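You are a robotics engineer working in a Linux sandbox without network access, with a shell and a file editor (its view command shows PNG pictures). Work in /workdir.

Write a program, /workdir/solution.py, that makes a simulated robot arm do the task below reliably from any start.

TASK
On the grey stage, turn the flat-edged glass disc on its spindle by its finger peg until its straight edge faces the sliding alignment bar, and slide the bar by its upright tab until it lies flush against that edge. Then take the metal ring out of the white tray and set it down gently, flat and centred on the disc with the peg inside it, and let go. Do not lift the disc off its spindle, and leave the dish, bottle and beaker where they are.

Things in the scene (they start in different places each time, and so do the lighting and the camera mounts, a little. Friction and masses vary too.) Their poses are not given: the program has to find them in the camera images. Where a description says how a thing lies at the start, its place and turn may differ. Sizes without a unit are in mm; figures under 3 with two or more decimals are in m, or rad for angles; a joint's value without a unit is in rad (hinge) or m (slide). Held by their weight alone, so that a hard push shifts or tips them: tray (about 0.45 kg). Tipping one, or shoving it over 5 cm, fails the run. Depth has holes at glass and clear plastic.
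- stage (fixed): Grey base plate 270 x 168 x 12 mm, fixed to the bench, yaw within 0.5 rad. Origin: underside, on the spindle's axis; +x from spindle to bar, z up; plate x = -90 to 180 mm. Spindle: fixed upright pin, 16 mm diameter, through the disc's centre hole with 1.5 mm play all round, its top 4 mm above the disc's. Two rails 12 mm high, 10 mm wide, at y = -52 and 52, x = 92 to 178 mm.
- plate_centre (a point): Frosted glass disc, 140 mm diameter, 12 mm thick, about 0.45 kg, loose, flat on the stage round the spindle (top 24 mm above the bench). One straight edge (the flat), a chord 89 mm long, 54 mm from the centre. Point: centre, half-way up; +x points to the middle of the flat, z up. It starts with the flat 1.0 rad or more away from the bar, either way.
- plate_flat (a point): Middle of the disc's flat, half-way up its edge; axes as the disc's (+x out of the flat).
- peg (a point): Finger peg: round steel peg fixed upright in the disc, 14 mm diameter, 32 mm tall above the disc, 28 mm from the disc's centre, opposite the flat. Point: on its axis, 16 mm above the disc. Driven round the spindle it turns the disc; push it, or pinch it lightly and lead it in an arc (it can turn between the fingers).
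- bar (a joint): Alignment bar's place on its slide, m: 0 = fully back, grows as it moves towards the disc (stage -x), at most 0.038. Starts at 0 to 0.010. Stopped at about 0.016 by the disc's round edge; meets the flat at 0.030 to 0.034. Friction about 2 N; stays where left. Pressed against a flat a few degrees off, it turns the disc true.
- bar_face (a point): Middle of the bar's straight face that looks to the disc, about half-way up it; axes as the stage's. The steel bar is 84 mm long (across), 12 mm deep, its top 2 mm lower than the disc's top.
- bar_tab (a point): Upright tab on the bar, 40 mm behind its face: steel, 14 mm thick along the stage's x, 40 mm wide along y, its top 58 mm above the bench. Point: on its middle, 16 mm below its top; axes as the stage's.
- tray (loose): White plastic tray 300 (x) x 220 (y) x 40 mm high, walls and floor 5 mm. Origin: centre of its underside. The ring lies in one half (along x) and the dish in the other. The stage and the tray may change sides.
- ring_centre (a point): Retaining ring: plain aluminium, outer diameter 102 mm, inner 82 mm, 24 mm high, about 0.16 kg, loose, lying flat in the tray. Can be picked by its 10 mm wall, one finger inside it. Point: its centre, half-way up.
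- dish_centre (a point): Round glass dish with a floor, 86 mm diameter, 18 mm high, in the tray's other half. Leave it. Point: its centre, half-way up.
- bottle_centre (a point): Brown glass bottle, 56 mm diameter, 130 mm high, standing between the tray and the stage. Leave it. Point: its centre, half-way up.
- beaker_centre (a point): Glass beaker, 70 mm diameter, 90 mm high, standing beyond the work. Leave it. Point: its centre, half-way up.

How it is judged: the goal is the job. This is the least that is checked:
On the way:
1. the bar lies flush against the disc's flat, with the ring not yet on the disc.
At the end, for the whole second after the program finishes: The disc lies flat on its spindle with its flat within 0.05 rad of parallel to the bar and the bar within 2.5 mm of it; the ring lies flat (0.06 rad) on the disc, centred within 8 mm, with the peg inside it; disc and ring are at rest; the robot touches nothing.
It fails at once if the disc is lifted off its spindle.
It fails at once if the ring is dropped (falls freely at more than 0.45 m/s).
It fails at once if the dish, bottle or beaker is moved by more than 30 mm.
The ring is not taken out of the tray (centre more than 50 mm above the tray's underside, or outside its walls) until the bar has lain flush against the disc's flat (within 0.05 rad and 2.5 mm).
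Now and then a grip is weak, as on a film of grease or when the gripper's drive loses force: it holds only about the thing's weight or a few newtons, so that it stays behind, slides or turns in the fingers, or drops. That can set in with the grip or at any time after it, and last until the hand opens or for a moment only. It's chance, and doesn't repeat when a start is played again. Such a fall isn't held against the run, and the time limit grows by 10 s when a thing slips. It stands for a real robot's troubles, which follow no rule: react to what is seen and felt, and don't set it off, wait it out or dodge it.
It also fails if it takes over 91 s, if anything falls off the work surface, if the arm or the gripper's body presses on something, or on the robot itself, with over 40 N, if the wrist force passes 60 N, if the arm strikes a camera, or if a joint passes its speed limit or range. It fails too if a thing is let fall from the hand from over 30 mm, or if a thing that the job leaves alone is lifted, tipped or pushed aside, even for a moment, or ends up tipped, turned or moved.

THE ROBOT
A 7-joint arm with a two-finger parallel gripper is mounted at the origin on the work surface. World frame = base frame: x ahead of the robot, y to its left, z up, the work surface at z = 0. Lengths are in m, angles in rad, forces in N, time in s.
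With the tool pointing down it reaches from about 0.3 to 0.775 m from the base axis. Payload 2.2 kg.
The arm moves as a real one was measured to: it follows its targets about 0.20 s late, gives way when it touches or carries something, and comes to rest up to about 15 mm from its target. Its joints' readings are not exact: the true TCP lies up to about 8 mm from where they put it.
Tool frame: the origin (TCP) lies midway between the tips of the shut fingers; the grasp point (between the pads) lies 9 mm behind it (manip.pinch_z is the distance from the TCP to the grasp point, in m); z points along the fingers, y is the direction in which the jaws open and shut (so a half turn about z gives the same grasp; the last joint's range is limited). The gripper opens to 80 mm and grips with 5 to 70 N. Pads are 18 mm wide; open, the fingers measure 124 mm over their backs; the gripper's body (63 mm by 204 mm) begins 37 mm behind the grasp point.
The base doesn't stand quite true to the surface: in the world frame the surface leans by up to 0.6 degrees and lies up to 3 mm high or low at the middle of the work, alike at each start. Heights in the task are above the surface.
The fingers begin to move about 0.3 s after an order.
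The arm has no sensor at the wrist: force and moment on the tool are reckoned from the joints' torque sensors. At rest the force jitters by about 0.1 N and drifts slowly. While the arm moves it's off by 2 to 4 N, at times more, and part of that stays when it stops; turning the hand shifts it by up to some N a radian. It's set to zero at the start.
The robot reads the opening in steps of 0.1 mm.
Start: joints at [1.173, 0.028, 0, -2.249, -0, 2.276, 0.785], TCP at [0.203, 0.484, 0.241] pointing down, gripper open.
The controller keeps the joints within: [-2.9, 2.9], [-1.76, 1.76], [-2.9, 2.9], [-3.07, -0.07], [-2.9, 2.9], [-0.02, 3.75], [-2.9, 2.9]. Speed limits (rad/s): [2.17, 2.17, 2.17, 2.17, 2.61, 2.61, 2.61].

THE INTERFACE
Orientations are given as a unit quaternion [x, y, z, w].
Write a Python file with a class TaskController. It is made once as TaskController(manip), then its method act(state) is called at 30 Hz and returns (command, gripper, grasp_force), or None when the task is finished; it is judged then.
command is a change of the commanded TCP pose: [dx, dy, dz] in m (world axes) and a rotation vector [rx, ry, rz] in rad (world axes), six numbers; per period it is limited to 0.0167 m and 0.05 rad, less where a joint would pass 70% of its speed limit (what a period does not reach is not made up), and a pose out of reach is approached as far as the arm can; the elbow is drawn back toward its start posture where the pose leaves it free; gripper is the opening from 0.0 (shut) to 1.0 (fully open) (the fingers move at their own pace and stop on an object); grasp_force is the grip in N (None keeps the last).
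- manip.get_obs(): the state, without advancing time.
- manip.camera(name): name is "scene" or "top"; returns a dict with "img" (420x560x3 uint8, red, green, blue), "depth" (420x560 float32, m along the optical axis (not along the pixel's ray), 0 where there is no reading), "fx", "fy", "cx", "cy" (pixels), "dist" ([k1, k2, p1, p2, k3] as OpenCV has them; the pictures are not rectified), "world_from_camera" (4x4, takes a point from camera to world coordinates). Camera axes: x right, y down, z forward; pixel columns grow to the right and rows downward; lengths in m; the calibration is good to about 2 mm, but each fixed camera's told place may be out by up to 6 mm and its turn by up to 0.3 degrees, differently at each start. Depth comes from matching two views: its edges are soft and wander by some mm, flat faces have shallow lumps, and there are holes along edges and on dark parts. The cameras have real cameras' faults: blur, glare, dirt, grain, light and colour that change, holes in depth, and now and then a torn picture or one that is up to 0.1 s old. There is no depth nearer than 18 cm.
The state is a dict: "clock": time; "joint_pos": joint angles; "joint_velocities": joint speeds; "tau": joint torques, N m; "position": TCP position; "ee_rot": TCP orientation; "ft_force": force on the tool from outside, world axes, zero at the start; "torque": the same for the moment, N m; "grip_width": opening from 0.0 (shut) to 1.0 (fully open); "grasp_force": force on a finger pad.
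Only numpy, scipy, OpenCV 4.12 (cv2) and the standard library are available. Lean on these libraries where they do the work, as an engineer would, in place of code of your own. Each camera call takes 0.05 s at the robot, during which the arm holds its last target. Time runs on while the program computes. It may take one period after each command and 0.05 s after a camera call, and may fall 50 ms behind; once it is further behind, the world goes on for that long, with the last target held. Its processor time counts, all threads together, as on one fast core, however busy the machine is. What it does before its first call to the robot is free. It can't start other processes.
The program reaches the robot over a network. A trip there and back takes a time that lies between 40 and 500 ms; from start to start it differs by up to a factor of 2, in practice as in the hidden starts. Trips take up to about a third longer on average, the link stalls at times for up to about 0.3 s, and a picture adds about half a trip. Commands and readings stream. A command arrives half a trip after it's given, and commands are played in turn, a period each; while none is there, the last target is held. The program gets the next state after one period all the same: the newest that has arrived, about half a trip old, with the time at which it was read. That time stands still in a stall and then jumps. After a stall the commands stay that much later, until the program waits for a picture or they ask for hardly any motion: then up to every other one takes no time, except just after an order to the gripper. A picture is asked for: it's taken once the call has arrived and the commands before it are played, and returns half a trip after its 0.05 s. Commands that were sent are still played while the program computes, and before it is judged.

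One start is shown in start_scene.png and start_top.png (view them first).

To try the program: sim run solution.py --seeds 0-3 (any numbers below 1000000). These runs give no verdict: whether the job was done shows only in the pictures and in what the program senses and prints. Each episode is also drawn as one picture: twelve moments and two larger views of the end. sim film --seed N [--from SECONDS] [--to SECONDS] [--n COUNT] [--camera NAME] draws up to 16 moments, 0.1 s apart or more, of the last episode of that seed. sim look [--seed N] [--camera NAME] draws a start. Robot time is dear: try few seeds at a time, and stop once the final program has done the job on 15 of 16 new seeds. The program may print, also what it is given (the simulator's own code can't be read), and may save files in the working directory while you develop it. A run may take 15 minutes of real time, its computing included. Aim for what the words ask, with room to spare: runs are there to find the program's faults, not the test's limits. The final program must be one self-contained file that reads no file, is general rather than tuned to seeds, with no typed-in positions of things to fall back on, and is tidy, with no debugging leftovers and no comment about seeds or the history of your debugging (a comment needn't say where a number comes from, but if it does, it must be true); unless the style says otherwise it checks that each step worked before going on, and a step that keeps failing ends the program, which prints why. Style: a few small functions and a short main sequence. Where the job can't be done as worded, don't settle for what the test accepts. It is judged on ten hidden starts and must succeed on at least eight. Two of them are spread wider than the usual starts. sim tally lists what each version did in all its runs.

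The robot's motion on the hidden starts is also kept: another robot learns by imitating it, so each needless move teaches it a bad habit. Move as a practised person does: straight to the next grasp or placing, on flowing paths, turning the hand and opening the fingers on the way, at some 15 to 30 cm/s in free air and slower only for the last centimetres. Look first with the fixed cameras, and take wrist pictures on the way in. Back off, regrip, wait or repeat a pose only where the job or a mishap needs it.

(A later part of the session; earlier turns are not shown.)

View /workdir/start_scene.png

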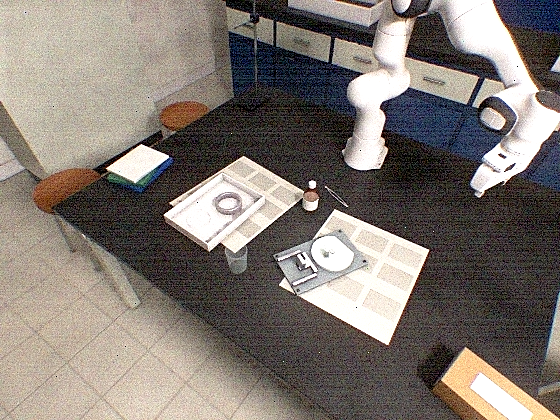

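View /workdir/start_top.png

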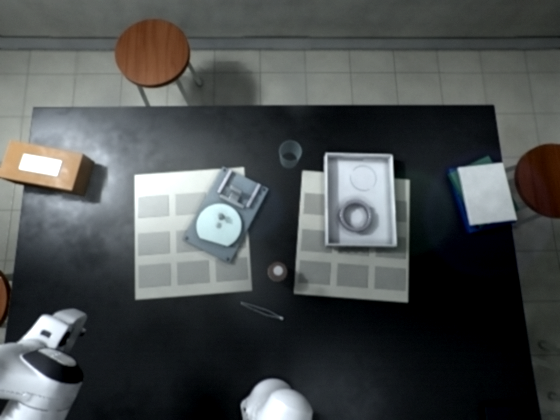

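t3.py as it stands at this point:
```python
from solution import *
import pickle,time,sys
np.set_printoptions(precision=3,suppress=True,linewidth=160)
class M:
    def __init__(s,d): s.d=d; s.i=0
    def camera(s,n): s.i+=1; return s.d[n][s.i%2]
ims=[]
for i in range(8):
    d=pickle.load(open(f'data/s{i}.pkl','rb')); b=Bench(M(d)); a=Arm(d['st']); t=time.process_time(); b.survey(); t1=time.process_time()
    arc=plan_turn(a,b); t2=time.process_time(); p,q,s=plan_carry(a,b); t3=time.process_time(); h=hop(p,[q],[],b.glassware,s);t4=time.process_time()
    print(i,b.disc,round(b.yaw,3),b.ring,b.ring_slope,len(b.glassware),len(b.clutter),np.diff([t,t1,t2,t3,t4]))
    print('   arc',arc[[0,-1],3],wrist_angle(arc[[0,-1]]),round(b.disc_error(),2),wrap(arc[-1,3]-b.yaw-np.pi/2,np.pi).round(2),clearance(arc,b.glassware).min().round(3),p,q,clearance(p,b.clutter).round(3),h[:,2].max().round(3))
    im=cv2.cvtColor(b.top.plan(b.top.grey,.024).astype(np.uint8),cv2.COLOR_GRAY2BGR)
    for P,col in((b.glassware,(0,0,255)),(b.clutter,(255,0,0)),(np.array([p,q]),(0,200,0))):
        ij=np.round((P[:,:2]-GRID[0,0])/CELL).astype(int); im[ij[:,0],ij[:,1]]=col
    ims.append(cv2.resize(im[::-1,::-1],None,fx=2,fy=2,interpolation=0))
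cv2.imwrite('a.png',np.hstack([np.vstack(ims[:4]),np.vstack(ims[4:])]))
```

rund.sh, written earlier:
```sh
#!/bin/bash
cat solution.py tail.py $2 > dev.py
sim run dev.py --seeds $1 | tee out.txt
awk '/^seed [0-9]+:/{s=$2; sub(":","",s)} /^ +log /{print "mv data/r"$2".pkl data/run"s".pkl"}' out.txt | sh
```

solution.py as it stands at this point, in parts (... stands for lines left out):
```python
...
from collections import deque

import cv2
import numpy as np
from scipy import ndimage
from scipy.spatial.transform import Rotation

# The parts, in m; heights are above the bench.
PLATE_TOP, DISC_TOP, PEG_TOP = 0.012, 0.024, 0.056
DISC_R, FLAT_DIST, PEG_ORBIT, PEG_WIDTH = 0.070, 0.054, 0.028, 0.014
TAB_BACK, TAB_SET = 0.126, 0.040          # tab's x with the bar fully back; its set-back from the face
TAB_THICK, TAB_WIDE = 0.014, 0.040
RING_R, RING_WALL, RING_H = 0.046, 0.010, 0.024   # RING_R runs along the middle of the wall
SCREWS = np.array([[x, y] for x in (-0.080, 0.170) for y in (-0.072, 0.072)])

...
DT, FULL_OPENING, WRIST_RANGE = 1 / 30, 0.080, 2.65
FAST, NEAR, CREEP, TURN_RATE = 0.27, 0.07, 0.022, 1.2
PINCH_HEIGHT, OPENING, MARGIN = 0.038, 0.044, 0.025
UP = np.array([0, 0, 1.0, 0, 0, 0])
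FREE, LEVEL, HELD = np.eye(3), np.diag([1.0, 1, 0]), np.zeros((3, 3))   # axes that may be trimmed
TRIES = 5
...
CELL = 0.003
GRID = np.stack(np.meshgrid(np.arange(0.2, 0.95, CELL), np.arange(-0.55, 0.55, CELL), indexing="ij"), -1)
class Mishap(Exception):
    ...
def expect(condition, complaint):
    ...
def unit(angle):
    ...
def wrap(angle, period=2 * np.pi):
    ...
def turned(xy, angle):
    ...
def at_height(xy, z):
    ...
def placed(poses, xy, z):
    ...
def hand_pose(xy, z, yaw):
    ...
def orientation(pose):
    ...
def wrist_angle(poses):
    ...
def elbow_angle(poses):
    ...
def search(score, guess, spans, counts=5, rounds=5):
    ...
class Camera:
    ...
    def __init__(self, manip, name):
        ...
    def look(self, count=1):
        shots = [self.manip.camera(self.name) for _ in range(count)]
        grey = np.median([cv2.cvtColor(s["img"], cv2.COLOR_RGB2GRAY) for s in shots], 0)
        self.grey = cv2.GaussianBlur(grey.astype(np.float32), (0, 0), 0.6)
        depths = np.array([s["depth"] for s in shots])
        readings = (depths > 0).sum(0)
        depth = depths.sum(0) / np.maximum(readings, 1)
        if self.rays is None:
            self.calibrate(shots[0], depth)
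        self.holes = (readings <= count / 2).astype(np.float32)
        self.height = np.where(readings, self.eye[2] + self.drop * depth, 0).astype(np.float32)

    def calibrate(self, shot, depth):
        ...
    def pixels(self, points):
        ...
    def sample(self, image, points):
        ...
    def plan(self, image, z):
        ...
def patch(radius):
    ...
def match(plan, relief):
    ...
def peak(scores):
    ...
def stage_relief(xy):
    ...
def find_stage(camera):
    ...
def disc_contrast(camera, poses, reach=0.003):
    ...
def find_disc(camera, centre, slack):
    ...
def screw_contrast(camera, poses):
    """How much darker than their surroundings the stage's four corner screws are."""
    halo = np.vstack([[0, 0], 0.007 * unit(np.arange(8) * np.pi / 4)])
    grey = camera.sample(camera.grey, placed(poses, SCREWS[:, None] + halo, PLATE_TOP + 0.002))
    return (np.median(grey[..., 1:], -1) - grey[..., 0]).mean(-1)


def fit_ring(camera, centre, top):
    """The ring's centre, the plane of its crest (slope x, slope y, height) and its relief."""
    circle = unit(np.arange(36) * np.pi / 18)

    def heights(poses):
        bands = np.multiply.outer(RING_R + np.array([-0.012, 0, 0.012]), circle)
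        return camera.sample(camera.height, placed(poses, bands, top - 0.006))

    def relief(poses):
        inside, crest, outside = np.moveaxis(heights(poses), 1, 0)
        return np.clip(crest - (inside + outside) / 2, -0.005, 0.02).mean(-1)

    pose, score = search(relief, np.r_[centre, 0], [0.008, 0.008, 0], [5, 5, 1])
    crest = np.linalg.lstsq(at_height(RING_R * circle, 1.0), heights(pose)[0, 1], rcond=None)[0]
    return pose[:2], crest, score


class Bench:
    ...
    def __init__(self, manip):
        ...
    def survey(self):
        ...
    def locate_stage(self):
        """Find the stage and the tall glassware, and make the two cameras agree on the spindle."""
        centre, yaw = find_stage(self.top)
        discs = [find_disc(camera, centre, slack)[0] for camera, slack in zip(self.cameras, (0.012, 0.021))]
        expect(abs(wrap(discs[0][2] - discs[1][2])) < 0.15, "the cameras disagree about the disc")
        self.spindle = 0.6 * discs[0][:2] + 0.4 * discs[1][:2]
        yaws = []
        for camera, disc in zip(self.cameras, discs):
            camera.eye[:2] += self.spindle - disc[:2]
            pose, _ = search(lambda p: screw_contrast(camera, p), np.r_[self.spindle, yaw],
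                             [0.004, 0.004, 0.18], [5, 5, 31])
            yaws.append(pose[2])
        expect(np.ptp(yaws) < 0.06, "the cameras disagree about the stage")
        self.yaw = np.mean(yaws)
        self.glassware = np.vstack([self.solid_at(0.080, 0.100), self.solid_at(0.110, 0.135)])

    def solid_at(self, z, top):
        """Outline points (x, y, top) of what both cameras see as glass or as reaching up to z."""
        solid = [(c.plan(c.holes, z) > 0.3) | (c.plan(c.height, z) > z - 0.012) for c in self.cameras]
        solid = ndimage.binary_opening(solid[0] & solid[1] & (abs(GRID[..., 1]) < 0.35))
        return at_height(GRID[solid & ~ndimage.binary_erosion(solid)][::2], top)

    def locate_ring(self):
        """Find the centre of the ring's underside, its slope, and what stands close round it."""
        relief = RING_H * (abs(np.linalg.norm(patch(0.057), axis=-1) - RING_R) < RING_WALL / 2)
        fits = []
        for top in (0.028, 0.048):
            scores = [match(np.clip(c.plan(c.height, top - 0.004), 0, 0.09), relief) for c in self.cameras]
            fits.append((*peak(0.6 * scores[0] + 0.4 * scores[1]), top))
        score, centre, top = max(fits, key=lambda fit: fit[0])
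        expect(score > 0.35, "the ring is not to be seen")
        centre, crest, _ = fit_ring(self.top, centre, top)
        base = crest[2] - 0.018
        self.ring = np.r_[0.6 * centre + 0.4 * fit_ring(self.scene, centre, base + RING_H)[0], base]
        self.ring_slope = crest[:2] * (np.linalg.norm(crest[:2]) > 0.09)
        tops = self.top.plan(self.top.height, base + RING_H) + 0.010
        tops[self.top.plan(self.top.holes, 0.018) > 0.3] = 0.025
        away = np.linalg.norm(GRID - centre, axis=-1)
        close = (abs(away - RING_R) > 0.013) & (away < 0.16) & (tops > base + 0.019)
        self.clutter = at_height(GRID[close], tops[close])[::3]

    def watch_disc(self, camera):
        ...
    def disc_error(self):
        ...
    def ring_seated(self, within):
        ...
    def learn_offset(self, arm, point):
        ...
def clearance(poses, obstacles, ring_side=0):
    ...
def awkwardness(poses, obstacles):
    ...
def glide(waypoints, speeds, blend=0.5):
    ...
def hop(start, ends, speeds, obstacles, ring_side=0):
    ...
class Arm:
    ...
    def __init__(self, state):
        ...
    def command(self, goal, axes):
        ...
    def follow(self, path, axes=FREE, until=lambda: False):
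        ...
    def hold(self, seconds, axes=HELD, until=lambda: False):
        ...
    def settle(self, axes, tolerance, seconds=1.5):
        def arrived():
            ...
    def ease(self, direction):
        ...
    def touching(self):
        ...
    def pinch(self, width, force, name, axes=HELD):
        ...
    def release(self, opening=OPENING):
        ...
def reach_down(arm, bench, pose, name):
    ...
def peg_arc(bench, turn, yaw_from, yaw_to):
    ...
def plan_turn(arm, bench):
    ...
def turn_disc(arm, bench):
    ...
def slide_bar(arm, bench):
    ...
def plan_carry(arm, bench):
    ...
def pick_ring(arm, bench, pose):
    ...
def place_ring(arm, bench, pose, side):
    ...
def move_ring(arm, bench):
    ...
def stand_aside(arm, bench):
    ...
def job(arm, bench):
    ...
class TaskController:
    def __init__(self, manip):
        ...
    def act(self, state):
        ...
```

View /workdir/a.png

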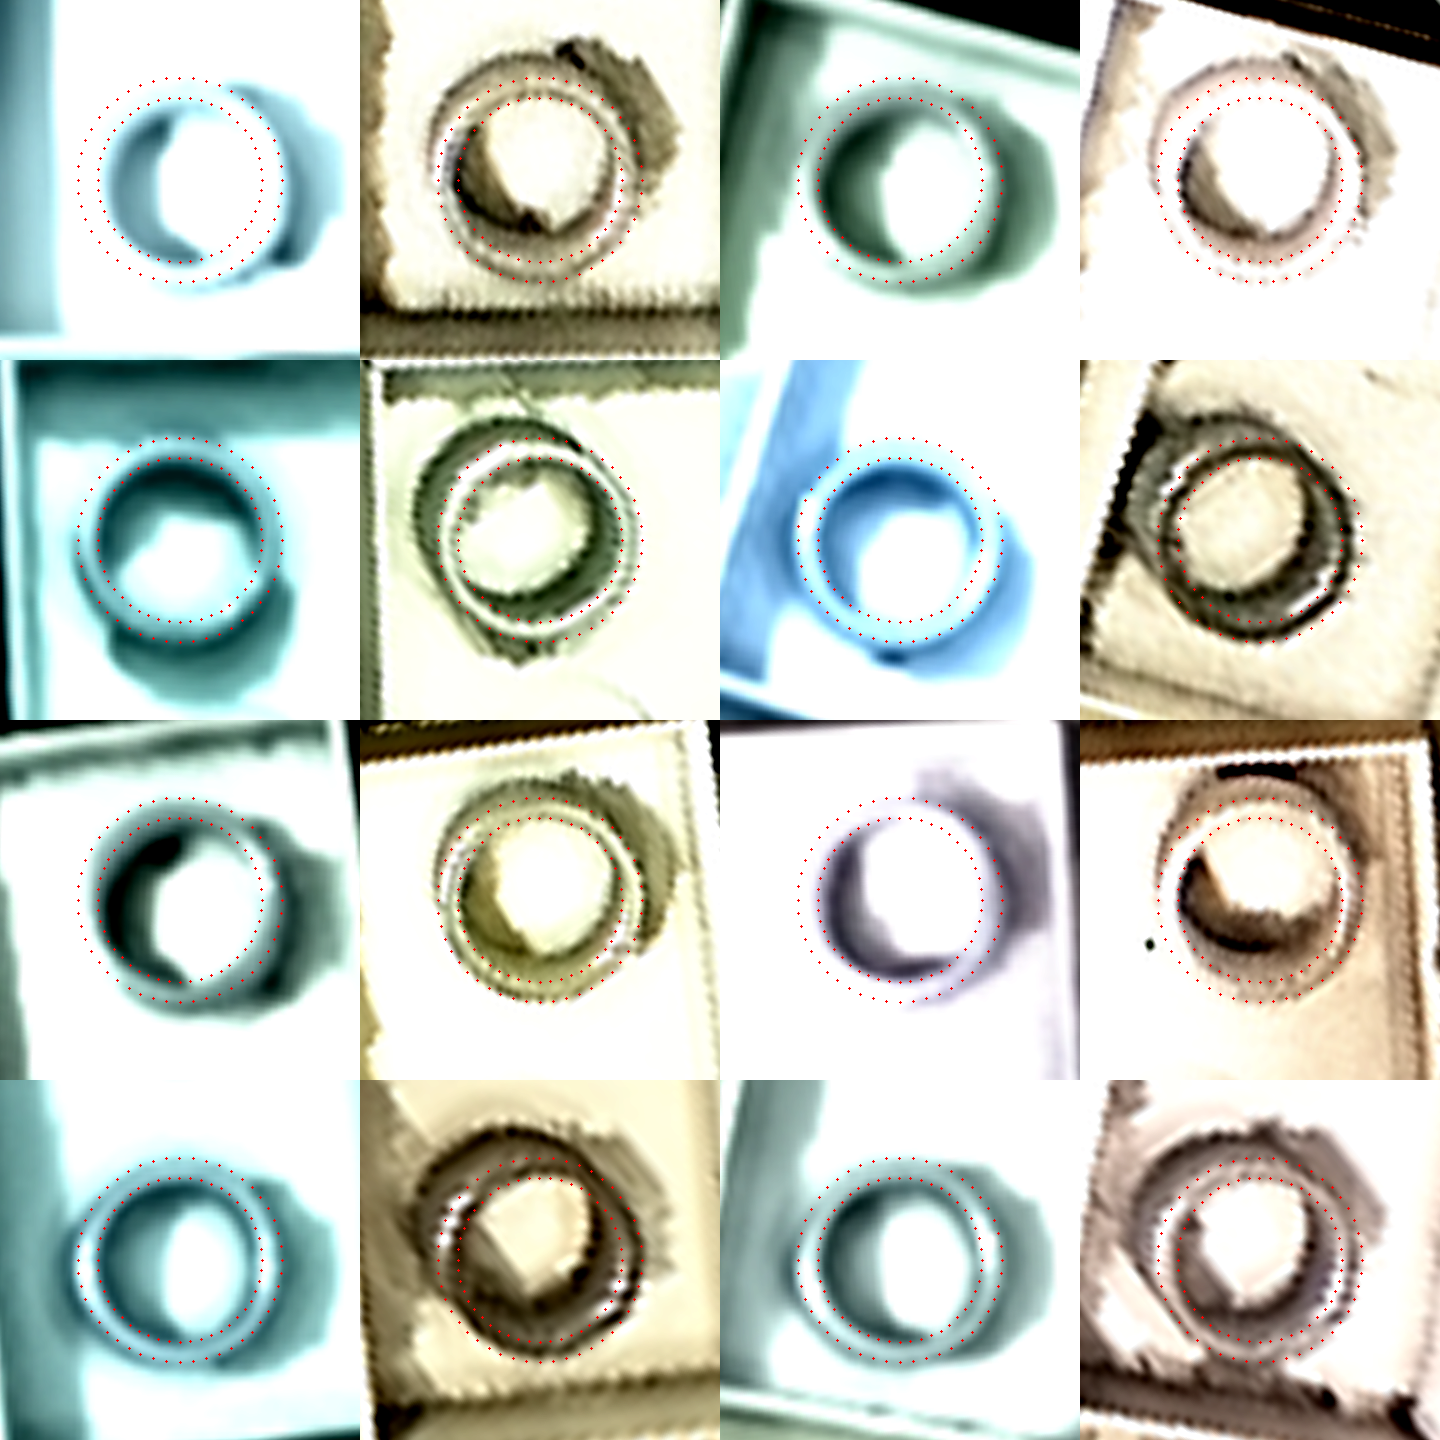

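```bash
cd /workdir; sed -i 's/^ims=\[\]/import solution; solution.expect=lambda c,m: c or print("   !!",m)\nims=[]/' t3.py; python3 t3.py
```

View /workdir/a.png

```text
0 [ 0.457 -0.224 -2.107] -0.485 [0.578 0.2   0.002] [0.089 0.032] 174 491 [0.879 0.042 0.004 0.001]
   arc [-0.536  1.085] [-0.649 -2.324] 1.62 0.0 0.076 [ 0.611  0.167  0.004 -0.785  0.032 -0.089] [ 0.475 -0.266  0.024 -1.185  0.     0.   ] 0.008 0.095
   !! there is no room for the hand to turn the disc
1 [0.499 0.108 2.863] 0.458 [ 0.623 -0.153  0.003] [ 0. -0.] 174 449 [0.794 0.039 0.005 0.005]
   arc [-3.106  1.373] [ 2.508 -1.959] -2.4 -0.66 -0.017 [ 0.635 -0.197  0.003 -1.309 -0.    -0.   ] [ 0.544  0.097  0.024 -0.242  0.     0.   ] 0.012 0.17
2 [ 0.462 -0.21   2.429] -0.408 [0.68  0.199 0.004] [-0.  0.] 265 635 [0.78  0.095 0.008 0.009]
   arc [ 0.858 -1.979] [-2.086  0.765] -2.84 0.0 0.034 [0.648 0.166 0.004 0.785 0.    0.   ] [ 0.442 -0.252  0.024  1.134  0.     0.   ] 0.009 0.17
3 [0.528 0.157 2.911] 0.085 [ 0.463 -0.293  0.004] [-0. -0.] 162 442 [0.763 0.031 0.004 0.001]
   arc [ 1.34  -1.486] [-1.86   1.001] -2.83 -0.0 0.045 [ 0.475 -0.249  0.004 -1.833 -0.     0.   ] [ 0.536  0.202  0.024 -1.756  0.     0.   ] 0.005 0.095
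4 [ 0.515 -0.277  2.435] -0.422 [0.655 0.117 0.004] [-0.  0.] 205 635 [0.736 0.063 0.005 0.004]
   arc [ 0.864 -1.993] [-2.153  0.711] -2.86 -0.0 0.096 [ 0.632  0.157  0.004 -1.047  0.     0.   ] [ 0.532 -0.234  0.024 -1.964  0.     0.   ] 0.006 0.145
5 [0.45  0.277 2.653] -0.216 [ 0.544 -0.223  0.004] [-0. -0.] 191 499 [0.764 0.036 0.005 0.005]
   arc [ 1.083 -1.787] [-1.361  1.591] -2.87 0.0 0.103 [ 0.512 -0.256  0.004  0.785 -0.     0.   ] [0.439 0.232 0.024 1.326 0.    0.   ] 0.01 0.17
6 [ 0.507 -0.106  0.918] -0.123 [0.555 0.261 0.003] [-0. -0.] 172 463 [0.76  0.033 0.006 0.006]
   arc [-0.652 -1.694] [-0.39   0.697] -1.04 0.0 0.03 [ 0.522  0.229  0.003  0.785 -0.     0.   ] [ 0.5   -0.152  0.024  1.418  0.     0.   ] 0.007 0.17
7 [0.432 0.198 1.812] -0.27 [ 0.518 -0.255  0.004] [0. 0.] 161 416 [0.847 0.036 0.005 0.007]
   arc [ 0.241 -1.841] [-0.655  1.525] -2.08 -0.0 0.045 [ 0.541 -0.294  0.004 -1.047  0.    -0.   ] [ 0.458  0.16   0.024 -0.97   0.     0.   ] 0.006 0.17
```

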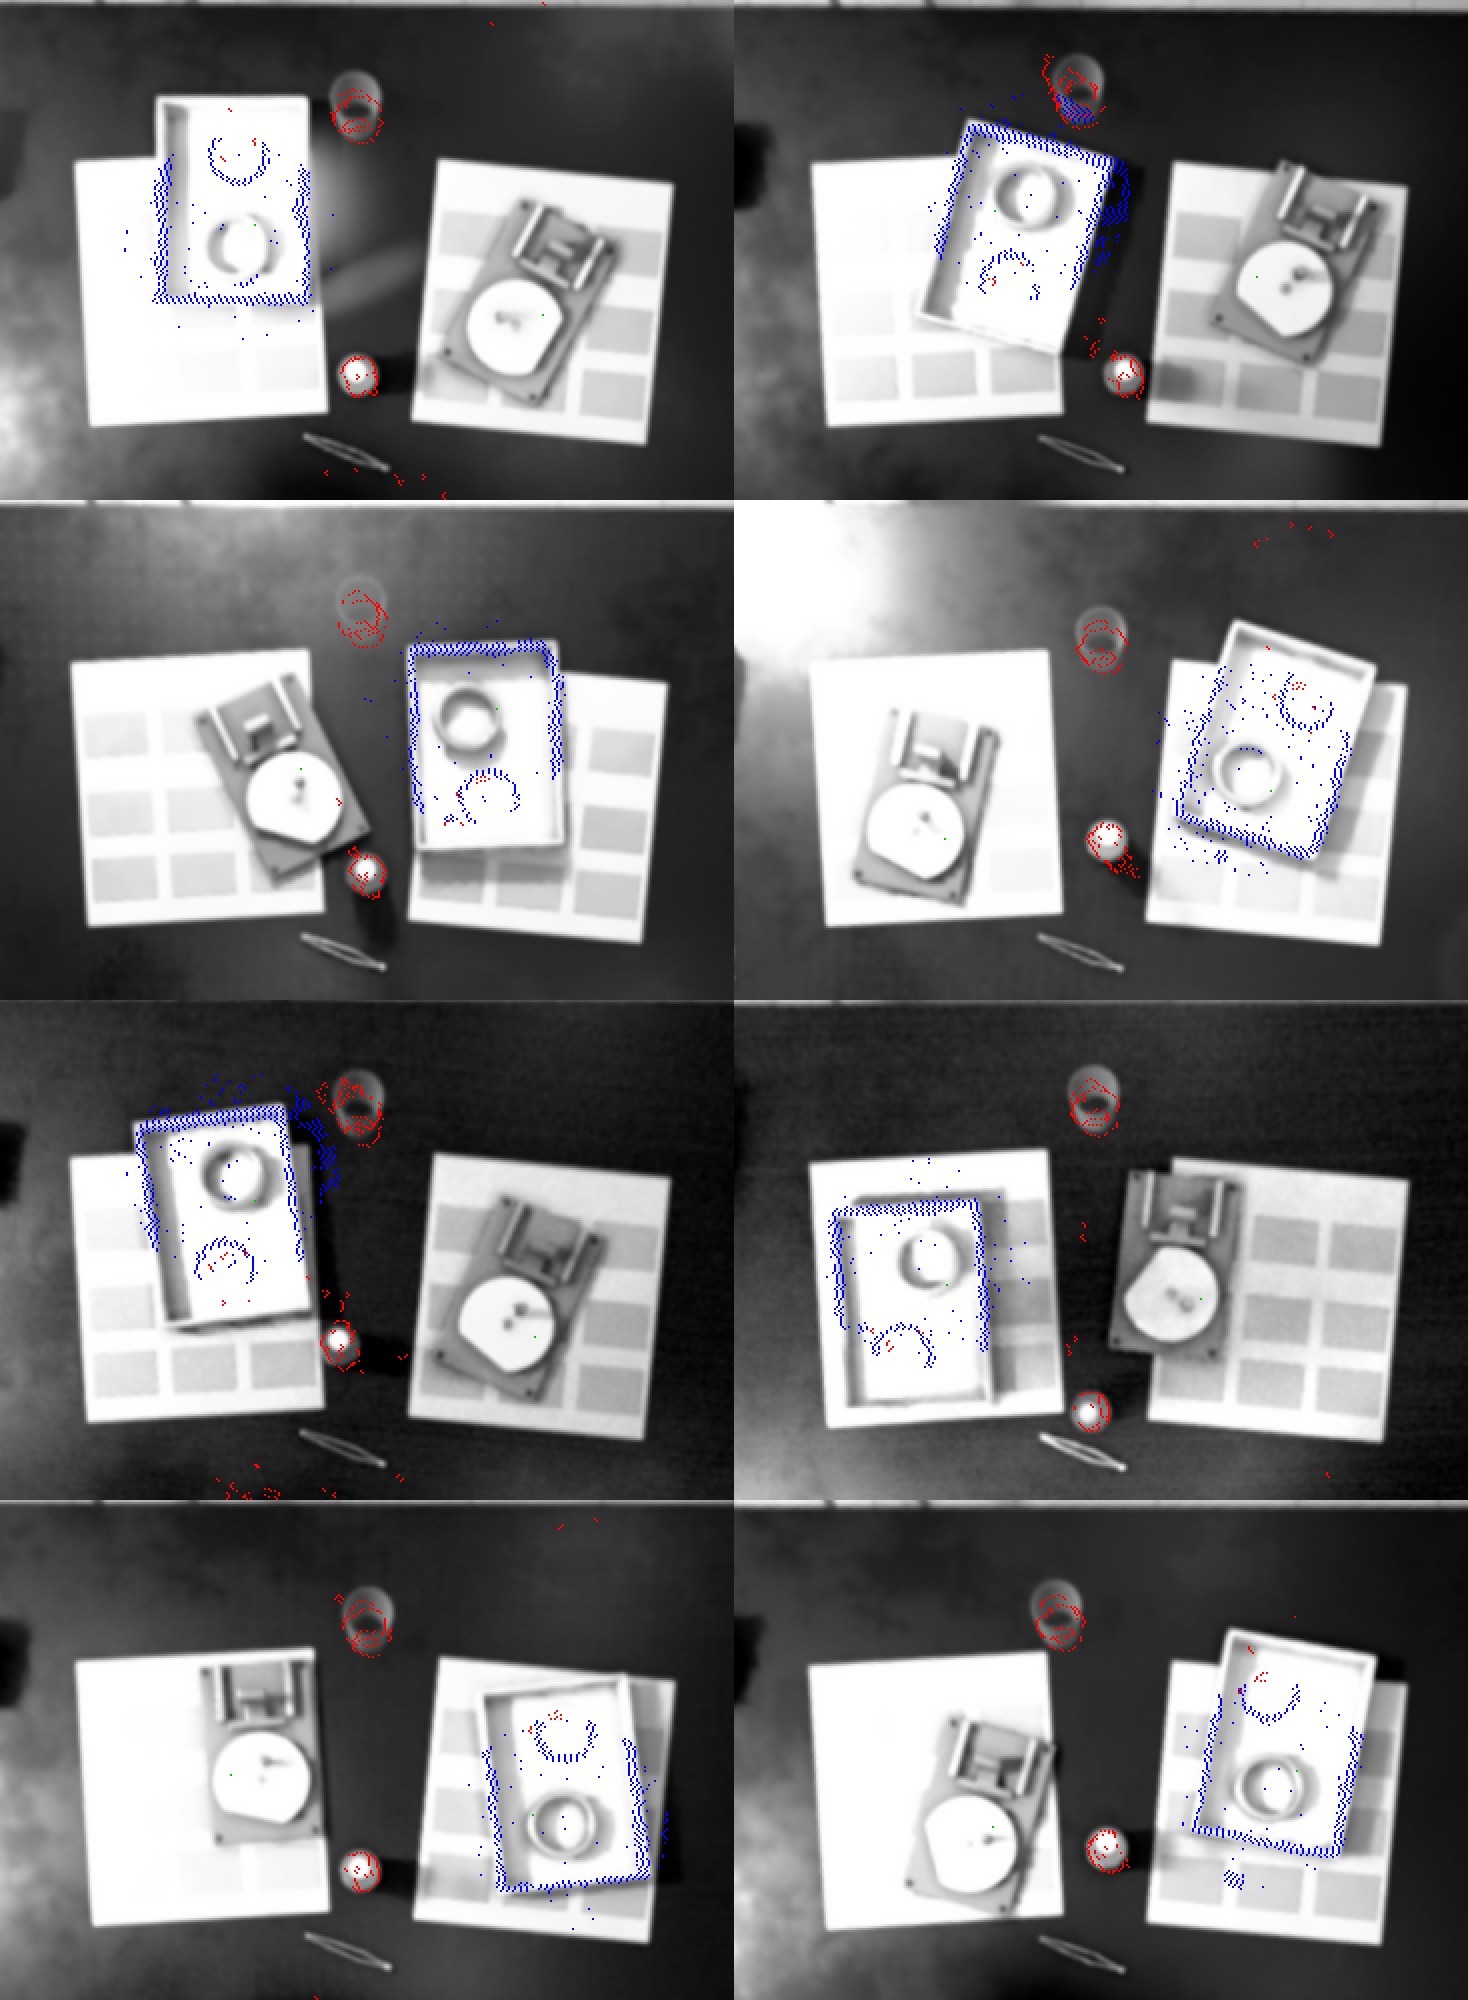

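```bash
cd /workdir; python3 - <<'E'
s=open('solution.py').read()
s=s.replace("(readings <= count / 2)","(readings == 0)")
a=s.index("        self.glassware = np.vstack"); b=s.index("    def locate_ring")
s=s[:a]+'''        self.glassware = find_glassware(self.cameras)

'''+s[b:]
s=s.replace('''def fit_ring(''','''def find_glassware(cameras):
    """Outline points (x, y, top) of bottle and beaker: columns that are glass or solid to both cameras."""
    views = [ndimage.binary_fill_holes((c.plan(c.holes, z) > 0.3) | (c.plan(c.height, z) > z - 0.015))
             for c in cameras for z in (0.045, 0.075)]
    solid = ndimage.binary_opening(ndimage.binary_closing(np.all(views, 0)), iterations=3)
    return at_height(GRID[solid & ~ndimage.binary_erosion(solid)], BOTTLE_TOP)


def fit_ring(''')
s=s.replace("PLATE_TOP, DISC_TOP, PEG_TOP = 0.012, 0.024, 0.056","PLATE_TOP, DISC_TOP, PEG_TOP, BOTTLE_TOP = 0.012, 0.024, 0.056, 0.130")
s=s.replace("> 0.09)","> 0.15)").replace("crest[2] - 0.018","crest[2] - 0.017")
s=s.replace('''        tops = self.top.plan(self.top.height, base + RING_H) + 0.010
        tops[self.top.plan(self.top.holes, 0.018) > 0.3] = 0.025
''','''        tops = cv2.medianBlur(self.top.plan(self.top.height, base + RING_H), 3) + 0.010
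        tops[self.top.plan(self.top.holes, 0.018) > 0.6] = 0.028      # the dish's glass rim
''').replace("(tops > base + 0.019)","(tops > base + 0.020)").replace("abs(away - RING_R) > 0.013","abs(away - RING_R) > 0.015")
open('solution.py','w').write(s)
E
python3 t3.py
```

View /workdir/a.png

```text
0 [ 0.457 -0.224 -2.107] -0.485 [0.578 0.2   0.003] [0. 0.] 117 347 [0.855 0.027 0.005 0.001]
   arc [-0.536  1.085] [-0.649 -2.324] 1.62 0.0 0.076 [ 0.566  0.156  0.003 -1.833  0.    -0.   ] [ 0.448 -0.269  0.024 -1.785  0.     0.   ] 0.016 0.095
1 [0.499 0.108 2.863] 0.458 [ 0.623 -0.152  0.004] [ 0. -0.] 118 303 [0.874 0.019 0.003 0.001]
   arc [ 0.874 -1.531] [-1.471  0.945] -2.4 -0.42 0.017 [ 0.584 -0.129  0.004 -0.524 -0.    -0.   ] [ 0.478  0.148  0.024 -1.083  0.     0.   ] 0.019 0.095
2 [ 0.462 -0.21   2.429] -0.408 [0.681 0.199 0.005] [-0.  0.] 115 304 [0.691 0.019 0.003 0.002]
   arc [ 0.858 -1.979] [-2.086  0.765] -2.84 0.0 0.084 [0.641 0.176 0.005 0.524 0.    0.   ] [ 0.442 -0.252  0.024  1.134  0.     0.   ] 0.021 0.095
3 [0.528 0.157 2.911] 0.085 [ 0.463 -0.293  0.005] [-0. -0.] 117 287 [0.672 0.019 0.003 0.003]
   arc [ 1.34  -1.486] [-1.86   1.001] -2.83 -0.0 0.041 [ 0.431 -0.26   0.005 -0.785 -0.     0.   ] [ 0.522  0.203  0.024 -1.456  0.     0.   ] 0.017 0.17
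4 [ 0.515 -0.277  2.435] -0.422 [0.655 0.117 0.005] [-0.  0.] 119 358 [0.701 0.019 0.003 0.001]
   arc [ 0.864 -1.993] [-2.153  0.711] -2.86 -0.0 0.096 [0.622 0.085 0.005 0.785 0.    0.   ] [ 0.495 -0.318  0.024  1.12   0.     0.   ] 0.02 0.095
5 [0.45  0.277 2.653] -0.216 [ 0.545 -0.223  0.005] [-0. -0.] 115 238 [0.68  0.021 0.003 0.004]
   arc [ 1.083 -1.787] [-1.361  1.591] -2.87 0.0 0.103 [ 0.591 -0.223  0.005  0.    -0.     0.   ] [0.491 0.298 0.024 0.484 0.    0.   ] 0.023 0.17
6 [ 0.507 -0.106  0.918] -0.123 [0.555 0.261 0.004] [-0. -0.] 116 318 [0.667 0.019 0.003 0.001]
   arc [-0.652 -1.694] [-0.39   0.697] -1.04 0.0 0.05 [ 0.522  0.294  0.004 -0.785 -0.     0.   ] [ 0.512 -0.061  0.024 -1.665  0.     0.   ] 0.015 0.095
7 [0.432 0.198 1.812] -0.27 [ 0.518 -0.254  0.005] [0. 0.] 120 265 [0.687 0.02  0.003 0.003]
   arc [ 0.241 -1.841] [-0.655  1.525] -2.08 -0.0 0.046 [ 0.558 -0.277  0.005 -0.524  0.    -0.   ] [ 0.458  0.16   0.024 -0.97   0.     0.   ] 0.021 0.17
```

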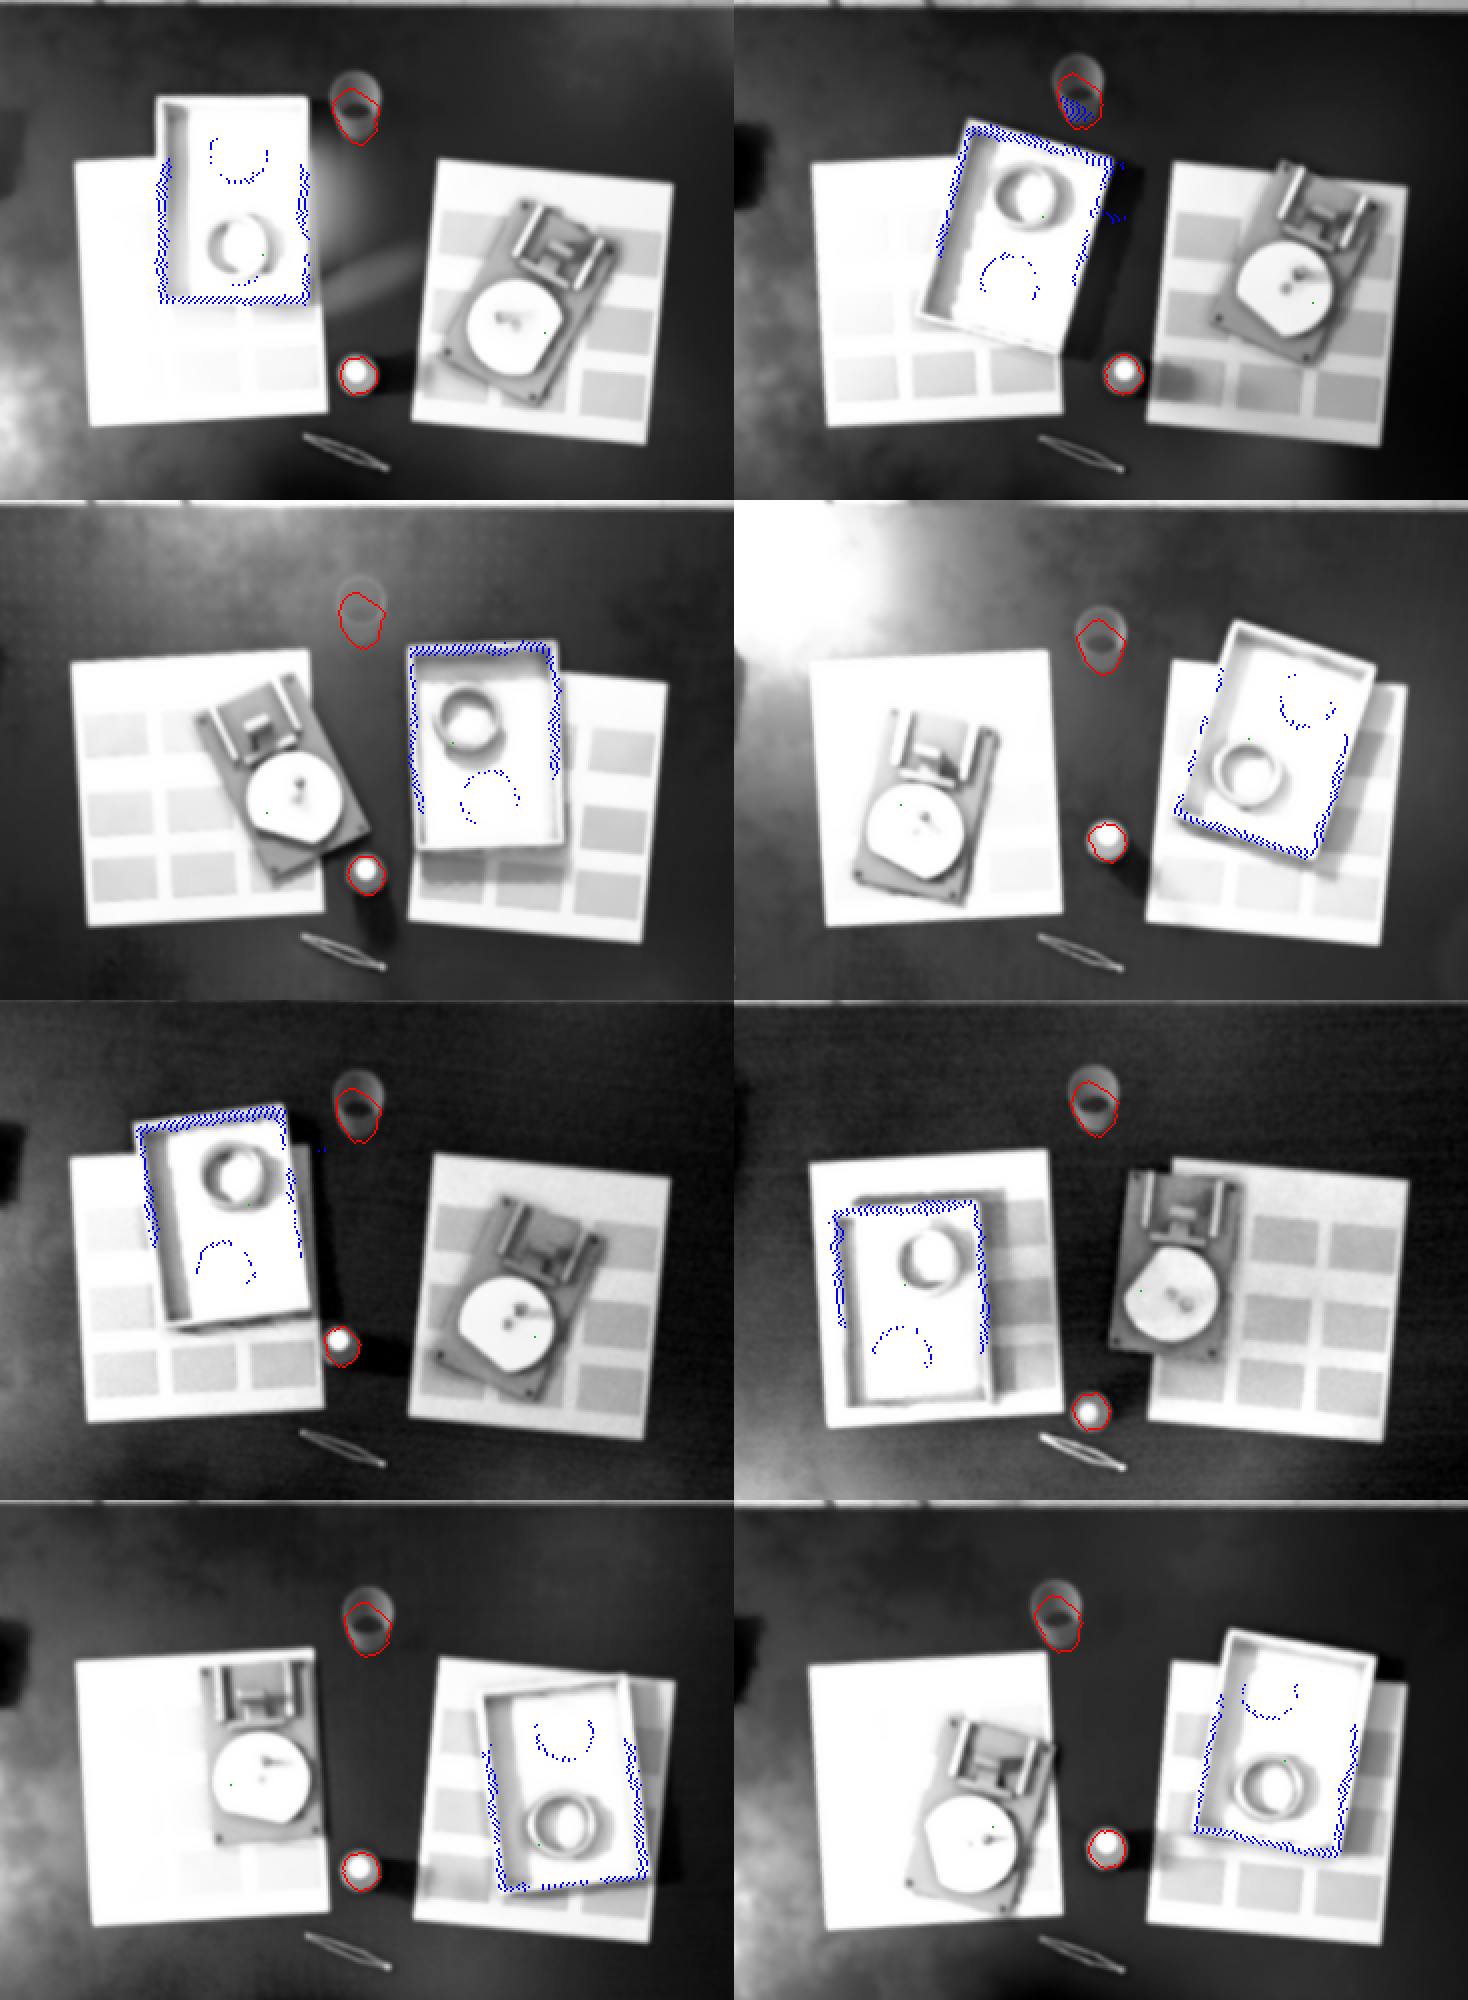

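```bash
cd /workdir; ./rund.sh 0-2
```

```text
seed 0: ran (47.42 s, 0.46 s of it while the program computed)
  peaks (forces smoothed over 0.04 s; joint_speed as a share of its limit): {'wrist_N': 26.64, 'joint_speed': 0.43}
  printed:
    At 12.6 s: a finger came down on the tab.
    At 18.6 s: a finger came down on the tab.
    Done: the bar is flush and the ring is seated.
    end 42.5 offset [ 5.3 -5.3] derr -0.024
    log 3224155
seed 1: ran (33.0 s, 0.27 s of it while the program computed)
  peaks (forces smoothed over 0.04 s; joint_speed as a share of its limit): {'wrist_N': 8.66, 'joint_speed': 0.5}
  printed:
    Done: the bar is flush and the ring is seated.
    end 28.0 offset [ 5.  -6.7] derr 0.001
    log 3047769
seed 2: ran (44.14 s, 0.4 s of it while the program computed)
  peaks (forces smoothed over 0.04 s; joint_speed as a share of its limit): {'wrist_N': 12.45, 'joint_speed': 0.57}
  printed:
    At 22.5 s: a finger came down on the ring.
    Done: the bar is flush and the ring is seated.
    end 39.4 offset [ -2.4 -11.1] derr -0.021
    log 3161723
seed 0 drawn, picture: /workdir/pics/film_12_0.png
seed 1 drawn, picture: /workdir/pics/film_12_1.png
seed 2 drawn, picture: /workdir/pics/film_12_2.png
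3 run
```

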